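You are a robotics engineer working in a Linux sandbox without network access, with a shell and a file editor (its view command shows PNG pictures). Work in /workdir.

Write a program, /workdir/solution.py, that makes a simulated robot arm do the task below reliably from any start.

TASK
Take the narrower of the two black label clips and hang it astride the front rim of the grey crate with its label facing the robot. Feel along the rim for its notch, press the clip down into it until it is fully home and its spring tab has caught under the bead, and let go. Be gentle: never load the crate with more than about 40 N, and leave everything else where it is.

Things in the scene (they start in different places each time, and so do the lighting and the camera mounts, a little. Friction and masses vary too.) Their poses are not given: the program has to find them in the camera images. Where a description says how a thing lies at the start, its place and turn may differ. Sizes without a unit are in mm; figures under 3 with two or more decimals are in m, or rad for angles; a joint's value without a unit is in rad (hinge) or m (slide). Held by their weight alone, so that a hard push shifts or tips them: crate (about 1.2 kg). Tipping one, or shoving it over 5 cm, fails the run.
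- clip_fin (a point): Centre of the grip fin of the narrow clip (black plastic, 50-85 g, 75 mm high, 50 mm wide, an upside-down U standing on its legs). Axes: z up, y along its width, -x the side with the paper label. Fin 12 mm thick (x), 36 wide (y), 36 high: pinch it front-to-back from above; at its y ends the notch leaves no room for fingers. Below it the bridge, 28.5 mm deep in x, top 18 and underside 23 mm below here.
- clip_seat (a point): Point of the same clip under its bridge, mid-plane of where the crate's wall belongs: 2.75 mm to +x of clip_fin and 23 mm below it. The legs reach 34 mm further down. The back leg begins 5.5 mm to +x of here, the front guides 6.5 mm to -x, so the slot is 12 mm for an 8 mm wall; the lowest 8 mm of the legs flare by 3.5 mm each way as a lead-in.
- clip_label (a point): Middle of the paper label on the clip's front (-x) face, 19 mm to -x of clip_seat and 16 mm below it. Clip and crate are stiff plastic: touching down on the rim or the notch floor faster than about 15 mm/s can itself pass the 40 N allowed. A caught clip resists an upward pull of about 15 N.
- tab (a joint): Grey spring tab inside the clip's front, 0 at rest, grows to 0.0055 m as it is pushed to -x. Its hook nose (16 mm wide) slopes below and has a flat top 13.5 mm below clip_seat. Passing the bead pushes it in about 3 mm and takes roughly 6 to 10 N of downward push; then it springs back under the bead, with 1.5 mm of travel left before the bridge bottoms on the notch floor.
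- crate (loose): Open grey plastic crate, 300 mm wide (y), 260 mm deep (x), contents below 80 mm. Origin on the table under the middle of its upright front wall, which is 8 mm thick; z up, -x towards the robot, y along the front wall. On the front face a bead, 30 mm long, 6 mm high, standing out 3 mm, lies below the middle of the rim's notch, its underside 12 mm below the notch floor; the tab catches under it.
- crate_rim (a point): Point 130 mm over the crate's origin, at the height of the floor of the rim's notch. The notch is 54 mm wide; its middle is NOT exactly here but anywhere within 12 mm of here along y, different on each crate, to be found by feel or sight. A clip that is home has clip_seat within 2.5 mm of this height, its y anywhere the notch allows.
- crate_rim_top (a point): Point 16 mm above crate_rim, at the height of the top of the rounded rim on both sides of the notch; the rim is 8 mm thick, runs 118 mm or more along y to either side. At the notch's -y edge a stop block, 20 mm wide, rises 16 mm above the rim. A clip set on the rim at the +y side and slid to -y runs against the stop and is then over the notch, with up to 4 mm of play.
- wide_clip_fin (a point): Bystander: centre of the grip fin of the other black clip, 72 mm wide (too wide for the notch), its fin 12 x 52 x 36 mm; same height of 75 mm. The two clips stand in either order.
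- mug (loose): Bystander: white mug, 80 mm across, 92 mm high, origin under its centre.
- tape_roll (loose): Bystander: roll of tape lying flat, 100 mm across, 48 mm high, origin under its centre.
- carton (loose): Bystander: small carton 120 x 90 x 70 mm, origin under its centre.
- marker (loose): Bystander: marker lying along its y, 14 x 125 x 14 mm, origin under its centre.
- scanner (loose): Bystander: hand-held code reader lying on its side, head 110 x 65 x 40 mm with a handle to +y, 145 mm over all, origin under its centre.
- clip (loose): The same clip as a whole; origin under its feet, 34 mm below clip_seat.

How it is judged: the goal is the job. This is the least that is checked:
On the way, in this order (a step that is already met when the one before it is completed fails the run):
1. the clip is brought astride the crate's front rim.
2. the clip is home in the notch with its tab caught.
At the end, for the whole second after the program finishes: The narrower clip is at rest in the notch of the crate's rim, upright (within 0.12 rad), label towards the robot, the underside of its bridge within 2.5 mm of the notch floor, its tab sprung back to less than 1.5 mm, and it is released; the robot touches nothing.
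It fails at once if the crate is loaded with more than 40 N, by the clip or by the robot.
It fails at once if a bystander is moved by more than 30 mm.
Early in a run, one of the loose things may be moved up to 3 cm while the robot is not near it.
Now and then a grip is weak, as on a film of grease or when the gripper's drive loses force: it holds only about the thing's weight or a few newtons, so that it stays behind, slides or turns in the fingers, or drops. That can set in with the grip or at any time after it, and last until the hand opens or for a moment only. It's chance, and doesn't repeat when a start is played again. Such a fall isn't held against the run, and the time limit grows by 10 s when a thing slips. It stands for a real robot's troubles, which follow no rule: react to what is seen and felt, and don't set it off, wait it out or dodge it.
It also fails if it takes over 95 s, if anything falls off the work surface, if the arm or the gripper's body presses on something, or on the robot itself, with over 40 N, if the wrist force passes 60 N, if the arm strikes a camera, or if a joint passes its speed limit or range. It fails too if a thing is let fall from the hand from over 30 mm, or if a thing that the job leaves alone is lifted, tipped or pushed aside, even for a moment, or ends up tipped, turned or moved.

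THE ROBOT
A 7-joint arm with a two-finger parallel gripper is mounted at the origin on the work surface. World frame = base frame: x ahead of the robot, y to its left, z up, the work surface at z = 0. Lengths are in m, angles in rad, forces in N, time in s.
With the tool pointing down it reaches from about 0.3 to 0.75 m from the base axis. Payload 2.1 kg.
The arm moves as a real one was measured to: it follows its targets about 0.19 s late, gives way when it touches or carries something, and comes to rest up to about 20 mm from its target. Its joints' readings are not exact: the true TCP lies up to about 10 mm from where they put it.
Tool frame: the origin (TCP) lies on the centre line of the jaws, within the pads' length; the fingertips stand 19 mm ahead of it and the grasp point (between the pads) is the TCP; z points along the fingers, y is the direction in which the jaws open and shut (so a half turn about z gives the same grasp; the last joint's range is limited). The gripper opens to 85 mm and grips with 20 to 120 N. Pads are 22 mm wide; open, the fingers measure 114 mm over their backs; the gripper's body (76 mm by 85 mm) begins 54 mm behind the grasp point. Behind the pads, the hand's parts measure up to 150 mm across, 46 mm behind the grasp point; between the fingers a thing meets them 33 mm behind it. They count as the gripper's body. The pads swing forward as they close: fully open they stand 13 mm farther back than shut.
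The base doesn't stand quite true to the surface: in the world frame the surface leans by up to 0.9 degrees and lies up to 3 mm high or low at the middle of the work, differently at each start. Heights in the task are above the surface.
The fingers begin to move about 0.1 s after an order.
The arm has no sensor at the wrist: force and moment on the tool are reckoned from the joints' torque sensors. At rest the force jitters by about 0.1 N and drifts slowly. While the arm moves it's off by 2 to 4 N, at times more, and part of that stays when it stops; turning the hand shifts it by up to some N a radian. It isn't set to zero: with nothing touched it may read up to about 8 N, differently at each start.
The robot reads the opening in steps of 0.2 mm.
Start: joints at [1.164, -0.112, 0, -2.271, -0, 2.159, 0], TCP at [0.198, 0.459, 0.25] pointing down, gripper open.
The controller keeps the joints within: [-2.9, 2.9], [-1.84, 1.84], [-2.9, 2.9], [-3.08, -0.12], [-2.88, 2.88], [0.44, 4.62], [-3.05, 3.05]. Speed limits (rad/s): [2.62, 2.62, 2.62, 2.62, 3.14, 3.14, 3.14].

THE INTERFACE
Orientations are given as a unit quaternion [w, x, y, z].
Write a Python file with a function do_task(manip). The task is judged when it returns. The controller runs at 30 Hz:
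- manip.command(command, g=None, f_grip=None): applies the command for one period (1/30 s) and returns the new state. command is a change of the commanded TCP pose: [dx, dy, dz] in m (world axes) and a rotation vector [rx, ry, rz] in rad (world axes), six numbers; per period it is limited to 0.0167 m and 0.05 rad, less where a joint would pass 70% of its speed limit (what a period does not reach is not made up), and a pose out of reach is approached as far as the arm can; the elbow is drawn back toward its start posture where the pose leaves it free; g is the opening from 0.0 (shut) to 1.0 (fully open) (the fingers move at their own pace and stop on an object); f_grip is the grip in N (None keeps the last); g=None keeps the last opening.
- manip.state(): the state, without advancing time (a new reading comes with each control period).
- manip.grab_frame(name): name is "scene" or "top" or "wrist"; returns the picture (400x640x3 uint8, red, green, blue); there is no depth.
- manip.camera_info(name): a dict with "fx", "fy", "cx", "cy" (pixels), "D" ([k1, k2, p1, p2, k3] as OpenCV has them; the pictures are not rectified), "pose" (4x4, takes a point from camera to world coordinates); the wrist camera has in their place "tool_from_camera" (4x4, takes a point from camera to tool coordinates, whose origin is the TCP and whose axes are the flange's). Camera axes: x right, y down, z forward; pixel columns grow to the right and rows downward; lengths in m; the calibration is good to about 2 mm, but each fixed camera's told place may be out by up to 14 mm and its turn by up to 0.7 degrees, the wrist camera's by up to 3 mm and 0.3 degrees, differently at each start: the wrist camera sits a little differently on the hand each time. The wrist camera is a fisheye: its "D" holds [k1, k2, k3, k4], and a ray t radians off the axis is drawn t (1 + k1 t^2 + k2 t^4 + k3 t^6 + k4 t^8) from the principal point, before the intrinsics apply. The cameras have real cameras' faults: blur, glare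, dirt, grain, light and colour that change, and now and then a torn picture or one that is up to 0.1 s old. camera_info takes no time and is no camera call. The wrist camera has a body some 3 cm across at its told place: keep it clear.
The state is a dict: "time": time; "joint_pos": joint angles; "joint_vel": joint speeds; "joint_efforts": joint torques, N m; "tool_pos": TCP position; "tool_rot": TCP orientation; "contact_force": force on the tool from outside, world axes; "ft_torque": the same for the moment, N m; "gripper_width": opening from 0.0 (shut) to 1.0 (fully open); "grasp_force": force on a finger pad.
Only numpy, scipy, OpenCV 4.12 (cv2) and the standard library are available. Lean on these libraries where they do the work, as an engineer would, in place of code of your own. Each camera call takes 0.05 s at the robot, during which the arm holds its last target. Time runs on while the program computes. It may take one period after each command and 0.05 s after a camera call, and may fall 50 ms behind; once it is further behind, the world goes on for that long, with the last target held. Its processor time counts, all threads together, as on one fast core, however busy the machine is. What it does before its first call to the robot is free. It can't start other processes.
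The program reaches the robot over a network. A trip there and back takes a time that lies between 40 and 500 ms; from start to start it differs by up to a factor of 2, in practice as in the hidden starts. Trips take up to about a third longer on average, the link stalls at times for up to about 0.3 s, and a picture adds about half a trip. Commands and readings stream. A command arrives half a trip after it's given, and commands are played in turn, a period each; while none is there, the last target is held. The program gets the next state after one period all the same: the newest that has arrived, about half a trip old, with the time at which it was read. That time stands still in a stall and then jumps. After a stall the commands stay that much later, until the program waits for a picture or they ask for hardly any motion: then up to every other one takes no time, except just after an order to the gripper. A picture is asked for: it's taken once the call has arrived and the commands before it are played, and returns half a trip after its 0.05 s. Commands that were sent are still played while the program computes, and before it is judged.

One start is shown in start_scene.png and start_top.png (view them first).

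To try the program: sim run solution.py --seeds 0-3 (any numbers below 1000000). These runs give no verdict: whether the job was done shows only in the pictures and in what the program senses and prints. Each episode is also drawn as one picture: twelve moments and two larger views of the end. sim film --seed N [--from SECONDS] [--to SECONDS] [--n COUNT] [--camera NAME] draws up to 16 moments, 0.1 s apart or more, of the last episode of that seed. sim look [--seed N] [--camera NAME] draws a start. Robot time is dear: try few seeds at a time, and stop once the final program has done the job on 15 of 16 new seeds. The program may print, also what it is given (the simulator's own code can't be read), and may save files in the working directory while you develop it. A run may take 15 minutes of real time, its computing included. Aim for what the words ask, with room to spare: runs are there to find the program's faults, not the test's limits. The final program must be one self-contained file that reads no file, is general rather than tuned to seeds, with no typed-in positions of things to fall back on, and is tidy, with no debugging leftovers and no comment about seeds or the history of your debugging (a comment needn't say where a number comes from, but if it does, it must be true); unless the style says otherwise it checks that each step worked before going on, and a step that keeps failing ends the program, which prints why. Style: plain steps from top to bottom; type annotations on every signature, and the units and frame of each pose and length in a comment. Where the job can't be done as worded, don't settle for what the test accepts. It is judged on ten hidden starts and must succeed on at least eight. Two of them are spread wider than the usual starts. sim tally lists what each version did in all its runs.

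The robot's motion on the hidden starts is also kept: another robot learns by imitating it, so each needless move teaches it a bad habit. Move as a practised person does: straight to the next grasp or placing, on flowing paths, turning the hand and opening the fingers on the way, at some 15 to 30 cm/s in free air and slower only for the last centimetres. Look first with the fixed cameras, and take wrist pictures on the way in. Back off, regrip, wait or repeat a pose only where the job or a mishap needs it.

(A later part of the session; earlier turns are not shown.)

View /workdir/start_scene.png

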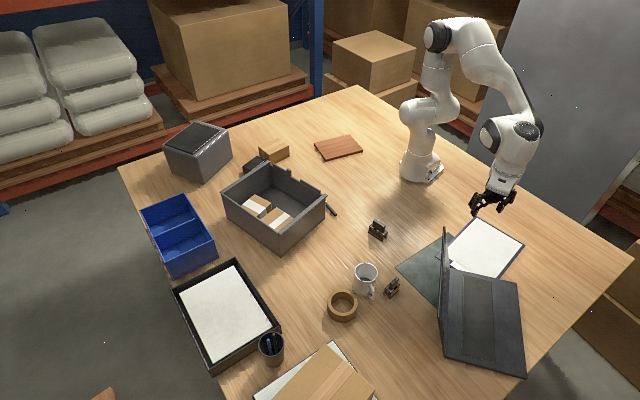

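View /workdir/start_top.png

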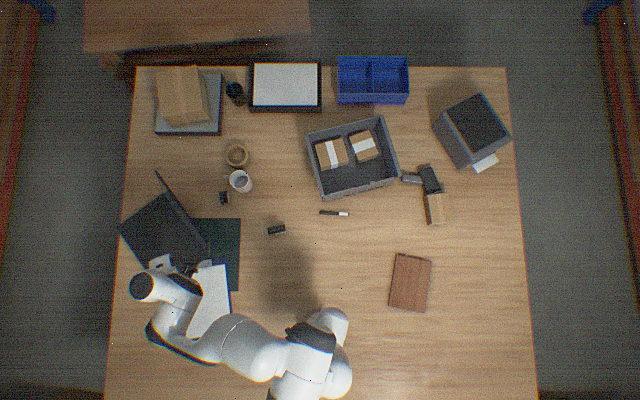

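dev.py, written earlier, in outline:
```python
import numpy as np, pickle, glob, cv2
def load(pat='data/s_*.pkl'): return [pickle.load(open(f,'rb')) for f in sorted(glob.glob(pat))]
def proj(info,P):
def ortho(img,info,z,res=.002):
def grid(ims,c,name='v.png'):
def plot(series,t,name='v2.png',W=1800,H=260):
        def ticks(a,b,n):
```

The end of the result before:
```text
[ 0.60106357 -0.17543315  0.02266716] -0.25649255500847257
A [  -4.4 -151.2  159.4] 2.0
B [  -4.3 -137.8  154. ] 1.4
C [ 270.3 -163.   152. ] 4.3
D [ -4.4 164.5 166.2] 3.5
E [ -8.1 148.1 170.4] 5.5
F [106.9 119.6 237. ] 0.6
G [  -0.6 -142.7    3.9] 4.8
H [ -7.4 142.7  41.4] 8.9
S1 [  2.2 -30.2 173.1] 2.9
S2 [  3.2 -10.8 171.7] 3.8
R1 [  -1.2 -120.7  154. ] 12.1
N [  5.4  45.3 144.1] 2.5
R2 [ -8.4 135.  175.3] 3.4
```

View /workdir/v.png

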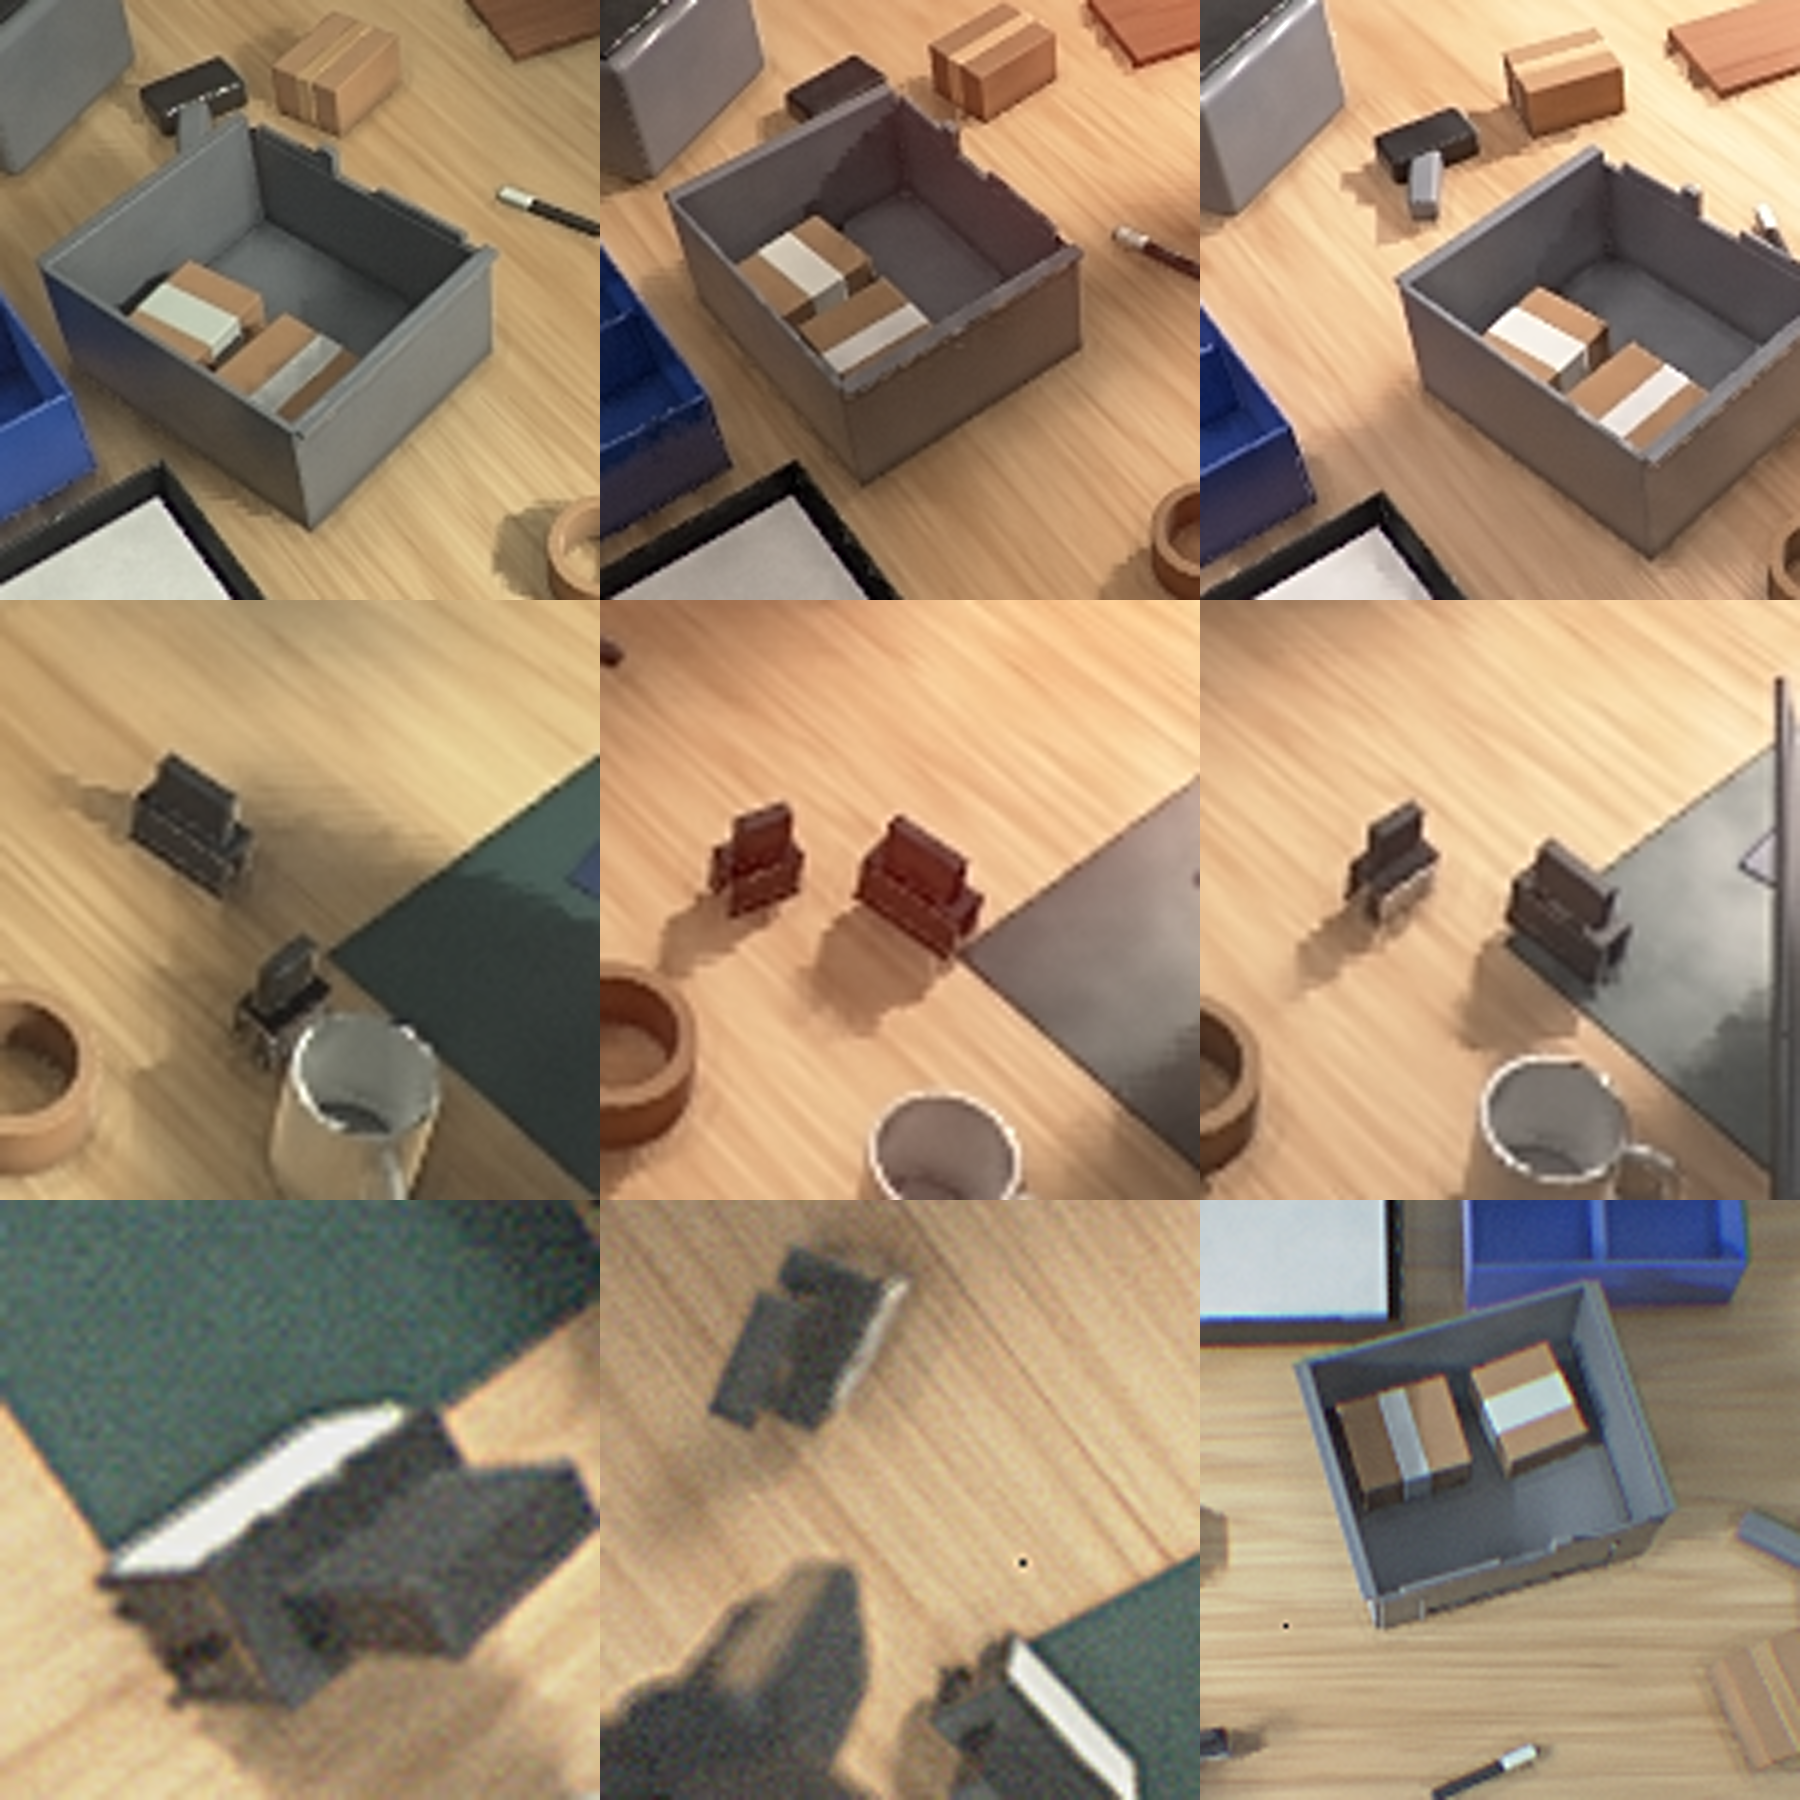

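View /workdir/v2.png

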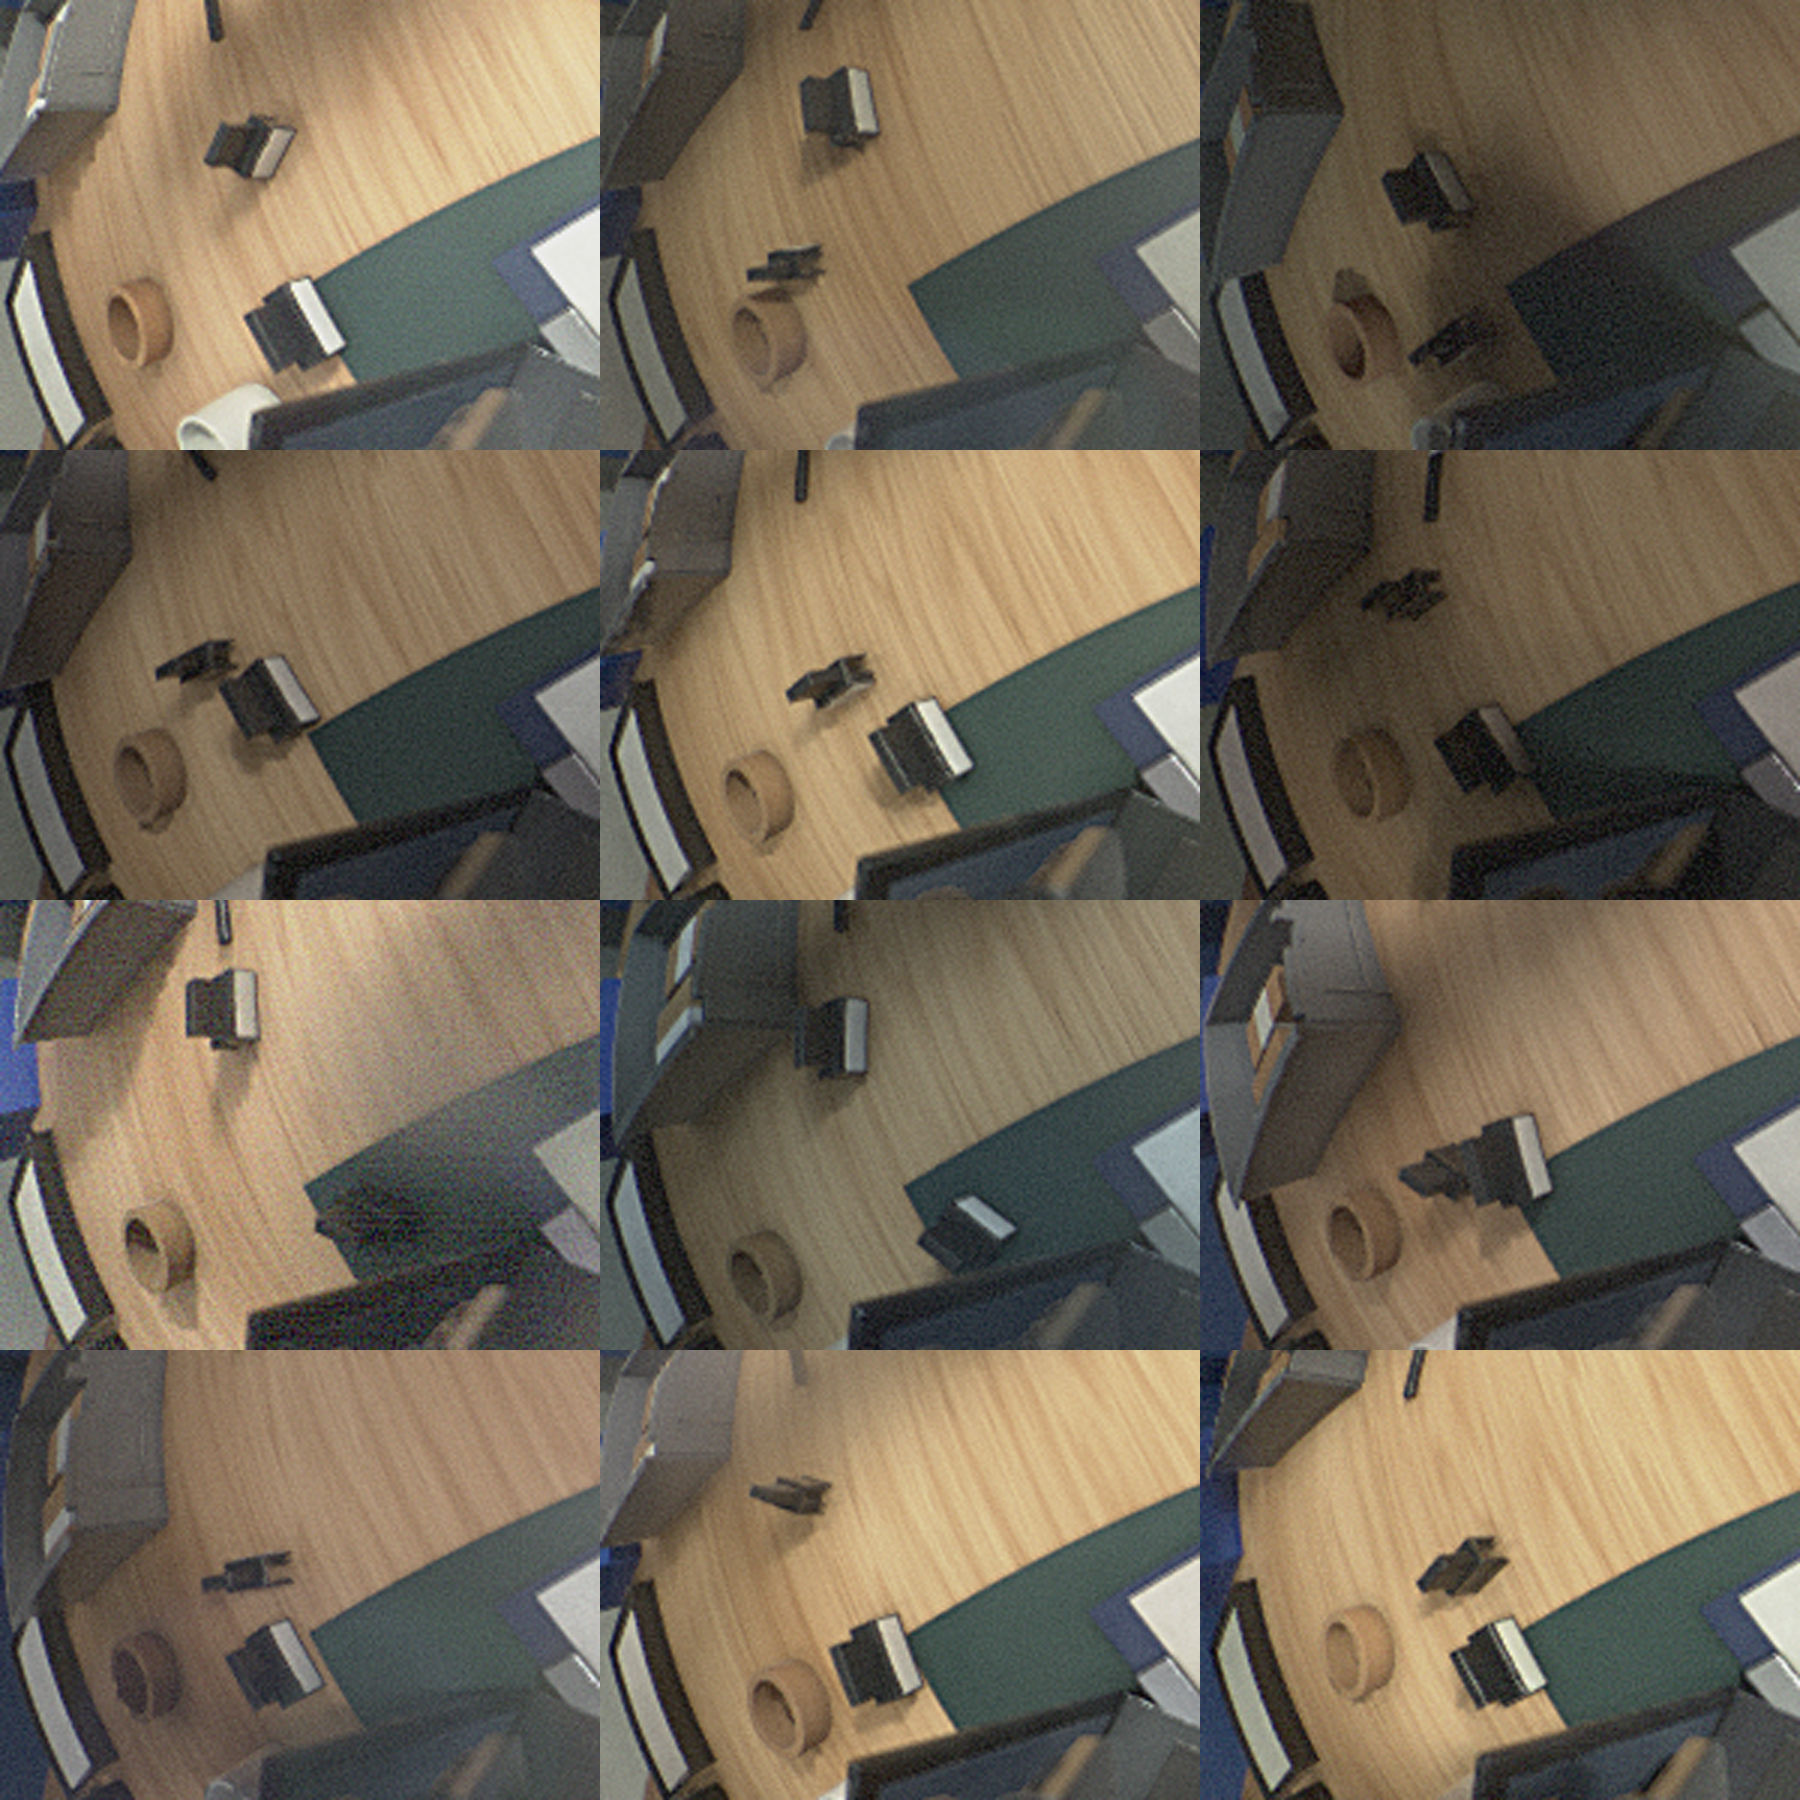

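```bash
cd /workdir; cat > vis.py <<'E'
from __future__ import annotations

from collections import deque
from itertools import product
from typing import Any, Callable, NamedTuple, Sequence

import cv2
import numpy as np
from numpy.lib.stride_tricks import sliding_window_view
from numpy.typing import ArrayLike
from scipy.interpolate import BPoly
from scipy.ndimage import maximum_filter
from scipy.spatial.transform import Rotation

Array = np.ndarray
MM = 0.001
UP = np.array([0.0, 0.0, 1.0])
cv2.setNumThreads(1)


# ---------------------------------------------------------------- poses

def pose(xyz: ArrayLike = (0, 0, 0), yaw: float = 0.0, pitch: float = 0.0, roll: float = 0.0) -> Array:
    """Pose from a position (m) and z-y-x angles (rad), all in the parent frame."""
    out = np.eye(4)
    out[:3, :3] = Rotation.from_euler("ZYX", [yaw, pitch, roll]).as_matrix()
    out[:3, 3] = xyz
    return out


def nudged(frame: Array, change: ArrayLike) -> Array:
    """The frame shifted (m) and turned about its origin (rotation vector, rad), in parent axes."""
    change = np.asarray(change, float)
    out = frame.copy()
    out[:3, 3] += change[:3]
    if len(change) == 6:
        out[:3, :3] = cv2.Rodrigues(change[3:])[0] @ frame[:3, :3]
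    return out


def difference(goal: Array, start: Array) -> Array:
    """The change (m, rad, parent axes) that nudges start onto goal."""
    turn = Rotation.from_matrix(goal[:3, :3] @ start[:3, :3].T)
    return np.r_[goal[:3, 3] - start[:3, 3], turn.as_rotvec()]


def apply(frame: Array, points: ArrayLike) -> Array:
    """Points (m) taken from the frame into its parent."""
    return np.asarray(points) @ frame[:3, :3].T + frame[:3, 3]


def yaw_of(frame: Array) -> float:
    """Heading (rad) of the frame's x axis in its parent."""
    return float(np.arctan2(frame[1, 0], frame[0, 0]))


def unit(vectors: Array) -> Array:
    return vectors / (np.linalg.norm(vectors, axis=-1, keepdims=True) + 1e-12)


# ---------------------------------------------------------------- shapes

class Shape:
    """A union of boxes, with points sampled along its edges (m, the thing's own frame)."""

    def __init__(self, boxes_mm: ArrayLike, spacing_mm: float, label_mm: ArrayLike | None = None) -> None:
        """Boxes and label are (x0, x1, y0, y1, z0, z1) in mm. A labelled shape is black."""
        self.boxes = np.reshape(boxes_mm, (-1, 3, 2)) * MM
        self.black = label_mm is not None
        parts = list(self.boxes) + ([np.reshape(label_mm, (3, 2)) * MM] if self.black else [])
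        rows, on_label, axes = [], [], np.eye(3)
        for (index, box), along, i, j in product(enumerate(parts), range(3), (0, 1), (0, 1)):
            a, b = (along + 1) % 3, (along + 2) % 3
            count = round(np.ptp(box[along]) / (spacing_mm * MM))
            for place in np.linspace(*box[along], 2 * count + 1)[1::2]:
                point = place * axes[along] + box[a, i] * axes[a] + box[b, j] * axes[b]
                rows.append([point, axes[along], (2 * i - 1) * axes[a], (2 * j - 1) * axes[b]])
                on_label.append(index == len(self.boxes))
        self.points, self.tangents, self.face_a, self.face_b = np.swapaxes(rows, 0, 1)
        self.on_label = np.array(on_label)
        self.outward = self.face_a + self.face_b
        self.to_bright = np.where(self.on_label[:, None], -self.outward, self.outward)
        lifted = self.points + 0.1 * MM * self.outward
        self.to_planes = (self.boxes.T[..., None] - lifted.T[:, None]).astype(np.float32)

    def seen_from(self, eye: Array) -> Array:
        """Which points show as edges from the eye (m, own frame)."""
        rays = unit(eye - self.points) + 1e-9
        steps = rays.T[:, None].astype(np.float32, order="C")
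        low, high = self.to_planes / steps
        enter, leaves = np.minimum(low, high).max(0), np.maximum(low, high)
        leave = leaves.min(0)
        hit = enter < leave
        clear = ~(hit & (leave > 0)).any(0)
        facing_a, facing_b = (np.einsum("ij,ij->i", face, rays) for face in (self.face_a, self.face_b))
        if not self.black:
            return clear & ((facing_a > 0.1) | (facing_b > 0.1))
        # Black on black shows no edge, and a face seen at a grazing angle mirrors the table.
        grazing = 0.3
        on_black = (hit & ((leaves == leave) & (abs(steps) > grazing)).any(0)).any(0)
        outline = ((facing_a > grazing) != (facing_b > grazing)) & ~on_black
        return clear & np.where(self.on_label, rays[:, 0] < -grazing, outline)


def clip_shape(width_mm: float, fin_mm: float) -> Shape:
    """A clip in the clip frame: origin at clip_seat, label towards -x."""
    w, f = width_mm / 2, fin_mm / 2
    fin, bridge = (-8.75, 3.25, -f, f, 5, 41), (-19, 9.5, -w, w, 0, 5)
    front, back = (-19, -16, -w, w, -31, 0), (5.5, 9.5, -w, w, -30, 0)
    back_foot = (8, 12, -w, w, -34, -30)
    return Shape([fin, bridge, front, back, back_foot], 4, (-19.2, -19.2, 3 - w, w - 3, -28, -4))


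NARROW, WIDE = clip_shape(50, 36), clip_shape(72, 52)
def crate_shape(D=260,H=146,yi=144,yo=158,xb=254,yw=150,Hb=146,xf=-4):
  return Shape([(-4, 4, -150, 150, 0, 130),
               (-4, 4, 39, 118, 130, 143), (-4, 4, -118, -59, 130, 143),
               (-4, D, yi, yw, 0, H-4), (-4, D, -yw, -yi, 0, H-4),
               (xf, D, yi, yo, H-4, H), (xf, D, -yo, -yi, H-4, H),
               (xb, D, -yw, yw, 0, Hb)], 10)
CRATE=crate_shape()


# ---------------------------------------------------------------- vision

class View:
    """One picture, its gradients, and the pose of its camera (world frame, m)."""

    def __init__(self, image: Array, info: dict[str, Any], tool: Array) -> None:
        self.info, self.tool = info, tool
        self.fisheye = "tool_from_camera" in info
        self.camera = tool @ info["tool_from_camera"] if self.fisheye else np.asarray(info["pose"])
        self.image = image.astype(np.float32)
        smooth = cv2.GaussianBlur(self.image, (0, 0), 0.8)
        self.gx, self.gy = (cv2.Sobel(smooth, -1, dx, 1 - dx, scale=1 / 8) for dx in (1, 0))
        self.grain = float(np.median(np.hypot(self.gx, self.gy)[60:220:2, 180:460:2, 1])) + 0.2

    def project(self, points: Array) -> Array:
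        """Pixels (column, row) of world points (m)."""
        x, y, z = np.moveaxis((points - self.camera[:3, 3]) @ self.camera[:3, :3], -1, 0)
        info, radius = self.info, np.hypot(x, y) + 1e-9
        if self.fisheye:
            t, terms = np.arctan2(radius, z), [*info["D"][::-1], 1]
        else:
            t, terms = radius / z, [info["D"][4], info["D"][1], info["D"][0], 1]
        scale = t * np.polyval(terms, t * t) / radius
        return np.stack([info["fx"] * x * scale + info["cx"], info["fy"] * y * scale + info["cy"]], -1)

    def edges(self, shape: Shape, frame: Array) -> tuple[Array, Array, Array]:
        """World points (m), pixels and pixel normals of the edges the shape shows at a world pose."""
        seen = shape.seen_from((self.camera[:3, 3] - frame[:3, 3]) @ frame[:3, :3])
        local = shape.points[seen]
        points = apply(frame, [local, local + MM * shape.tangents[seen], local + MM * shape.to_bright[seen]])
        pixels, ahead, bright = self.project(points)
        normals = unit((ahead - pixels)[:, ::-1] * [1, -1])
        normals *= np.sign(np.sum(normals * (bright - pixels), 1, keepdims=True))
        return points[0], pixels, normals

    def contrast(self, shape: Shape, pixels: Array, normals: Array) -> tuple[Array, Array]:
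        """Gradient across each normal, and its merit as an edge (0 to 1), at rows of pixels."""
        gx, gy = sample(self.gx, pixels), sample(self.gy, pixels)
        across = gx * normals[:, 0, None, None] + gy * normals[:, 1, None, None]
        if shape.black:
            across, whole = np.maximum(across @ LUMA, 0), np.hypot(gx @ LUMA, gy @ LUMA)
        else:
            across, whole = np.linalg.norm(across, axis=2), np.linalg.norm(np.hypot(gx, gy), axis=2)
        return across, self.merit(across, whole)

    def merit(self, across: Array, whole: Array) -> Array:
        """Near 1 where a gradient stands well above the grain and points the expected way."""
        return np.square(np.square(across / (whole + 1e-6))) * (whole**2 / (whole**2 + (2 * self.grain) ** 2))

    def merit_planes(self, shape: Shape) -> Array:
        """Edge merit at every pixel, for each of 16 directions of the normal."""
        gx, gy = self.gx @ LUMA, self.gy @ LUMA
        if not shape.black:
            gx, gy = self.gx[..., 0], self.gy[..., 0]
        angles = np.arange(16, dtype=np.float32)[:, None, None] * np.float32(np.pi / 8)
        across = np.cos(angles) * gx + np.sin(angles) * gy
        return self.merit(np.maximum(across, 0) if shape.black else across, np.hypot(gx, gy))

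LUMA = np.float32([0.25, 0.6, 0.15])

def sample(image: Array, pixels: Array) -> Array:
    return cv2.remap(image, pixels.astype(np.float32), None, cv2.INTER_LINEAR)


def search(view: View, guesses: Sequence[tuple[Shape, Array]], places: Array, tile: int) -> Array:
    """Match of each (shape, pose about the world origin) when shifted to each of a grid of places (m, world).

    Within a tile of the grid the outline is taken to move in the picture without changing.
    """
    planes = view.merit_planes(guesses[0][0])
    scores = np.zeros((len(guesses), *places.shape[:2]), np.float32)
    for i, j in product(range(0, places.shape[0], tile), range(0, places.shape[1], tile)):
        patch = places[i:i + tile, j:j + tile]
        middle = patch.mean((0, 1))
        lift = UP * apply(guesses[0][1], guesses[0][0].points)[:, 2].mean()
        shifts = np.rint(view.project(patch + lift) - view.project(middle + lift)).astype(int)
        corner = shifts.min((0, 1))
        shifts -= corner
        windows = sliding_window_view(planes, shifts.max((0, 1))[::-1] + 1, axis=(1, 2))
        for n, (shape, frame) in enumerate(guesses):
            _, pixels, normals = view.edges(shape, nudged(frame, middle))
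            u, v = np.rint(pixels + corner).astype(int).T
            way = np.rint(np.arctan2(normals[:, 1], normals[:, 0]) * 8 / np.pi).astype(int)
            inside = (u >= 0) & (v >= 0) & (v < windows.shape[1]) & (u < windows.shape[2])
            total = windows[way[inside], v[inside], u[inside]].sum(0)
            scores[n, i:i + tile, j:j + tile] = total[shifts[..., 1], shifts[..., 0]] / (len(u) + 5)
    return scores


def refine(view: View, shape: Shape, guess: Array, spread: ArrayLike,
           reaches: Sequence[float] = (5, 4, 3, 2, 2, 2)) -> tuple[Array, float]:
    """Pull a world pose onto the picture's edges; returns it with its match (0 to 1).

    spread: how far the guess may be out (m, rad; its own axes). reaches: pixels searched per round.
    """
    frame = guess
    basis = np.kron(np.eye(2), guess[:3, :3]) * spread
    change = np.zeros(6)
    for reach in reaches:
        points, pixels, normals = view.edges(shape, frame)
        if len(points) < 10:
            return guess, 0.0
        offsets = np.linspace(-reach, reach, 25)
        across, merit = view.contrast(shape, pixels[:, None] + offsets[:, None] * normals[:, None], normals)
        peaks = across >= maximum_filter(across, (1, 3))
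        peaks[:, [0, -1]] = False
        worth = peaks * merit * across**0.25 * np.exp(-0.5 * (offsets / reach) ** 2)
        best = worth.argmax(1)
        near = across**2 * np.exp(-0.5 * ((offsets - offsets[best, None]) / 1.0) ** 2) + 1e-9
        misses = near @ offsets / near.sum(1)
        trust = (peaks * merit)[np.arange(len(best)), best]
        moves = basis[:3].T[:, None] + np.cross(basis[3:].T[:, None], points - frame[:3, 3])
        slopes = np.sum((view.project(points + 0.01 * moves) - pixels) * normals, 2).T / 0.01
        step = np.zeros(6)
        for _ in range(4):
            weighted = slopes.T * trust / (1 + ((misses - slopes @ step) / (0.35 * reach)) ** 2)
            step = np.linalg.solve(weighted @ slopes + np.eye(6), weighted @ misses - change)
        change += step
        frame = nudged(guess, basis @ change)
    points, pixels, normals = view.edges(shape, frame)
    if len(points) < 10:
        return guess, 0.0
    return frame, float(view.contrast(shape, pixels[:, None], normals)[1].sum() / (len(points) + 5))


def table_grid(middle: ArrayLike, cells: tuple[int, int], pitch: float) -> Array:
    """Grid of points on the table about a middle (m, world frame)."""
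    xs, ys = (middle[k] + pitch * (np.arange(cells[k]) - (cells[k] - 1) / 2) for k in (0, 1))
    return np.stack(np.broadcast_arrays(xs[:, None], ys, 0.0), -1)
E
cat >> dev.py <<'E'
from scipy.spatial.transform import Rotation as R
def tool(s):
    T=np.eye(4);T[:3,:3]=R.from_quat(np.roll(s['tool_rot'],-1)).as_matrix();T[:3,3]=s['tool_pos'];return T
def show(v,items,size=80,f=4,c=None,gain=True):
    E=[v.edges(s,T)[1] for s,T in items]
    if c is None: c=v.project(items[0][1][:3,3]) if len(E[0])==0 else (E[0].min(0)+E[0].max(0))/2
    x0=int(np.clip(c[0]-size/2,0,640-size));y0=int(np.clip(c[1]-size/2,0,400-size))
    im=zoom(v.image,x0,y0,size,size,f)
    if gain: im=im*min(3,235/np.percentile(im,99))
    im=np.clip(im,0,255).astype('u1')
    for e,col in zip(E,[(0,255,0),(255,0,255),(0,200,255)]):
        for p in e: cv2.circle(im,tuple(np.rint(((p-[x0,y0]+.5)*f-.5)*16).astype(int)),16,col,-1,cv2.LINE_AA,4)
    return im
E
cat > t1.py <<'E'
from dev import *
from vis import *
import time
D=load();ims=[];im2=[]
for d in D:
    t=time.process_time()
    V=[View(d[n],d['info'][n],tool(d['st'])) for n in('top','scene','wrist')]
    P=table_grid((.5,0.02),(120,280),.004)
    G=[(s,pose((0,0,.034),y)) for s in(NARROW,WIDE) for y in np.arange(24)*np.pi/12]
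    S=[search(v,G,P,t) for v,t in zip(V,(60,40,20))]
    F=sum(maximum_filter(s,(1,k,k)) for s,k in zip(S,(13,13,3)))
    t1=time.process_time()
    out=[]
    F2=F.copy()
    for c in range(4):
        n,i,j=np.unravel_index(F2.argmax(),F.shape)
        w=np.s_[max(i-6,0):i+7,max(j-6,0):j+7]
        print('  ',P[i,j,:2].round(3),'NW'[n//24],n%24*15,F2.max().round(2),[s[n][w].max().round(2).item().__round__(2) for s in S],'N %.2f W %.2f flip %.2f'%(F[:24][(slice(None),)+w].max(),F[24:][(slice(None),)+w].max(),F[n//24*24+(n+12)%24][w].max()))
        F2[:,max(i-13,0):i+14,max(j-13,0):j+14]=0
        if c<2:
            for v,s in zip(V,S):
                a,b=np.unravel_index(s[n][w].argmax(),s[n][w].shape);ims.append(show(v,[(G[n][0],nudged(G[n][1],P[w][a,b]))],40,4))
    t2=time.process_time()
    P=table_grid((.55,-.05),(120,180),.004)
    G=[(CRATE,pose(yaw=y)) for y in np.radians(np.arange(-44,45,2))]
    for v in V[:2]:
        s=search(v,G,P,60);n,i,j=np.unravel_index(s.argmax(),s.shape);T,q=refine(v,CRATE,nudged(G[n][1],P[i,j]),[.02,.02,.005,.005,.005,.05]);print(s.max(),T[:3,3].round(3),np.degrees(yaw_of(T)).round(1),round(q,2));im2.append(show(v,[(CRATE,T)],150,2))
    print(t1-t,time.process_time()-t2)
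grid(ims,12);grid(im2,6,'v2.png')
E
OPENBLAS_NUM_THREADS=1 python3 t1.py
```

View /workdir/v.png

View /workdir/v2.png

```text
   [0.446 0.206] N 300 1.56 [0.65, 0.4, 0.5] N 1.56 W 1.35 flip 1.55
   [0.462 0.378] W 0 1.46 [0.61, 0.63, 0.49] N 1.22 W 1.46 flip 1.23
   [ 0.446 -0.342] W 90 1.17 [0.42, 0.35, 0.44] N 1.13 W 1.17 flip 1.00
   [ 0.522 -0.358] W 90 1.1 [0.34, 0.31, 0.44] N 1.02 W 1.10 flip 0.86
0.5057106 [ 0.605 -0.165  0.018] -17.5 0.67
0.5518632 [ 0.589 -0.148  0.015] -17.3 0.75
2.10778514 0.749829868
   [0.574 0.27 ] N 60 1.83 [0.65, 0.65, 0.53] N 1.83 W 1.47 flip 1.44
   [0.446 0.17 ] W 0 1.67 [0.65, 0.63, 0.39] N 1.43 W 1.67 flip 1.45
   [ 0.458 -0.394] W 90 1.1 [0.27, 0.44, 0.39] N 1.01 W 1.10 flip 0.81
   [0.63  0.286] W 75 1.05 [0.35, 0.38, 0.34] N 1.08 W 1.22 flip 1.00
0.40638855 [ 0.606 -0.194 -0.004] -2.8 0.56
0.49702856 [ 0.588 -0.151  0.004] -2.3 0.66
1.957590986 0.7168845409999998
   [0.482 0.238] W 15 1.51 [0.52, 0.67, 0.35] N 1.30 W 1.51 flip 1.27
   [0.522 0.358] N 270 1.22 [0.47, 0.38, 0.48] N 1.22 W 1.04 flip 1.22
   [0.682 0.334] N 60 1.14 [0.43, 0.5, 0.22] N 1.14 W 1.07 flip 0.93
   [0.634 0.278] N 60 1.04 [0.37, 0.47, 0.21] N 1.13 W 0.96 flip 0.87
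0.4315285 [ 0.615 -0.084  0.013] 14.8 0.64
0.5347257 [ 0.649 -0.089  0.007] 16.0 0.66
1.9496979000000003 0.8073003409999995
   [0.542 0.23 ] N 75 1.93 [0.66, 0.74, 0.54] N 1.93 W 1.59 flip 1.67
   [0.47  0.306] W 15 1.62 [0.56, 0.64, 0.42] N 1.36 W 1.62 flip 1.39
   [0.486 0.246] N 75 1.26 [0.65, 0.41, 0.31] N 1.76 W 1.46 flip 1.53
   [ 0.442 -0.346] W 105 1.21 [0.36, 0.43, 0.41] N 1.14 W 1.21 flip 0.90
0.42537317 [ 0.63  -0.164 -0.002] 2.8 0.6
0.48278463 [ 0.637 -0.125  0.018] 2.9 0.69
1.942806095 0.8019246769999988
   [0.49  0.274] N 90 1.72 [0.71, 0.58, 0.48] N 1.72 W 1.60 flip 1.67
   [0.442 0.366] W 0 1.6 [0.5, 0.68, 0.42] N 1.27 W 1.60 flip 1.40
   [0.478 0.014] W 345 1.14 [0.51, 0.31, 0.32] N 1.02 W 1.14 flip 1.00
   [ 0.474 -0.398] W 90 1.12 [0.38, 0.29, 0.45] N 1.07 W 1.12 flip 0.94
0.44735956 [ 0.573 -0.124  0.005] -15.0 0.63
0.559352 [ 0.582 -0.126  0.014] -14.2 0.7
1.9272414720000004 0.7743252460000001
   [0.502 0.174] N 90 1.94 [0.66, 0.7, 0.58] N 1.94 W 1.34 flip 1.58
   [0.478 0.35 ] W 0 1.5 [0.61, 0.5, 0.39] N 1.29 W 1.50 flip 1.23
   [0.438 0.082] W 345 1.12 [0.52, 0.29, 0.31] N 1.09 W 1.12 flip 1.07
   [0.446 0.186] N 90 1.11 [0.5, 0.55, 0.16] N 1.52 W 1.18 flip 1.30
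0.45766732 [ 0.517 -0.092  0.017] -7.8 0.67
0.41312298 [ 0.53  -0.106  0.019] -5.5 0.54
2.0237598269999992 0.798424304000001
   [0.466 0.154] W 345 1.76 [0.65, 0.63, 0.48] N 1.40 W 1.76 flip 1.64
   [ 0.434 -0.406] W 90 1.24 [0.53, 0.3, 0.41] N 1.14 W 1.24 flip 0.93
   [0.41 0.13] W 165 1.1 [0.68, 0.22, 0.24] N 1.21 W 1.45 flip 1.45
   [ 0.654 -0.202] W 90 1.09 [0.65, 0.24, 0.21] N 1.06 W 1.09 flip 1.01
0.57604694 [ 0.473 -0.19  -0.004] -4.2 0.66
0.60273993 [ 0.493 -0.164  0.017] -3.4 0.74
1.9488224679999995 0.8611946820000007
   [0.45  0.194] W 345 1.5 [0.67, 0.59, 0.39] N 1.30 W 1.50 flip 1.34
   [ 0.506 -0.39 ] W 90 1.3 [0.38, 0.48, 0.48] N 1.21 W 1.30 flip 1.07
   [0.418 0.41 ] N 15 1.29 [0.39, 0.57, 0.33] N 1.29 W 0.96 flip 0.92
   [ 0.562 -0.402] W 75 1.13 [0.35, 0.32, 0.47] N 1.12 W 1.18 flip 1.04
0.53533393 [ 0.486 -0.036 -0.004] -8.9 0.66
0.52646464 [ 0.465 -0.021  0.005] -9.1 0.64
1.9521344709999973 0.8913339639999975
   [0.438 0.334] W 345 1.57 [0.58, 0.64, 0.35] N 1.34 W 1.57 flip 1.21
   [ 0.458 -0.386] W 75 1.54 [0.56, 0.5, 0.47] N 1.34 W 1.54 flip 1.27
   [0.51 0.31] N 30 1.38 [0.47, 0.59, 0.33] N 1.38 W 1.09 flip 1.37
   [ 0.514 -0.39 ] W 75 1.37 [0.52, 0.4, 0.45] N 1.24 W 1.41 flip 1.22
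0.5513044 [ 0.542 -0.039 -0.015] 9.8 0.69
0.38514623 [ 0.556 -0.009  0.023] 10.4 0.72
1.8622867220000003 0.7797890799999969
   [0.478 0.278] N 75 1.91 [0.67, 0.67, 0.57] N 1.91 W 1.46 flip 1.58
   [0.502 0.358] W 0 1.75 [0.69, 0.54, 0.52] N 1.38 W 1.75 flip 1.56
   [ 0.602 -0.354] N 75 1.17 [0.31, 0.49, 0.37] N 1.17 W 1.03 flip 0.92
   [0.43  0.002] W 0 1.15 [0.53, 0.32, 0.3] N 1.13 W 1.15 flip 1.05
0.3876679 [ 0.569 -0.005  0.001] -8.7 0.56
0.49411586 [0.556 0.018 0.015] -9.4 0.69
1.9147690429999997 0.6817598049999987
   [0.518 0.162] N 45 1.94 [0.69, 0.67, 0.59] N 1.94 W 1.46 flip 1.67
   [0.494 0.354] W 345 1.71 [0.59, 0.63, 0.49] N 1.48 W 1.71 flip 1.54
   [ 0.47  -0.326] W 90 1.35 [0.4, 0.52, 0.43] N 1.21 W 1.35 flip 1.13
   [0.462 0.194] N 45 1.3 [0.67, 0.52, 0.29] N 1.68 W 1.26 flip 1.46
0.45549345 [ 0.558 -0.146 -0.022] -12.7 0.52
0.517528 [ 0.587 -0.134  0.001] -12.8 0.7
1.8907920029999978 0.7652655290000006
   [0.47 0.37] W 0 1.81 [0.69, 0.64, 0.48] N 1.47 W 1.81 flip 1.48
   [0.454 0.282] N 105 1.77 [0.57, 0.57, 0.69] N 1.77 W 1.49 flip 1.54
   [ 0.462 -0.03 ] W 330 1.3 [0.65, 0.41, 0.25] N 1.26 W 1.30 flip 1.29
   [0.458 0.026] W 345 1.23 [0.62, 0.41, 0.24] N 1.20 W 1.28 flip 1.20
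0.5730239 [ 0.497 -0.216 -0.011] -16.3 0.65
0.48529074 [ 0.509 -0.212  0.012] -16.1 0.73
1.8720006899999966 0.7572736120000059
```

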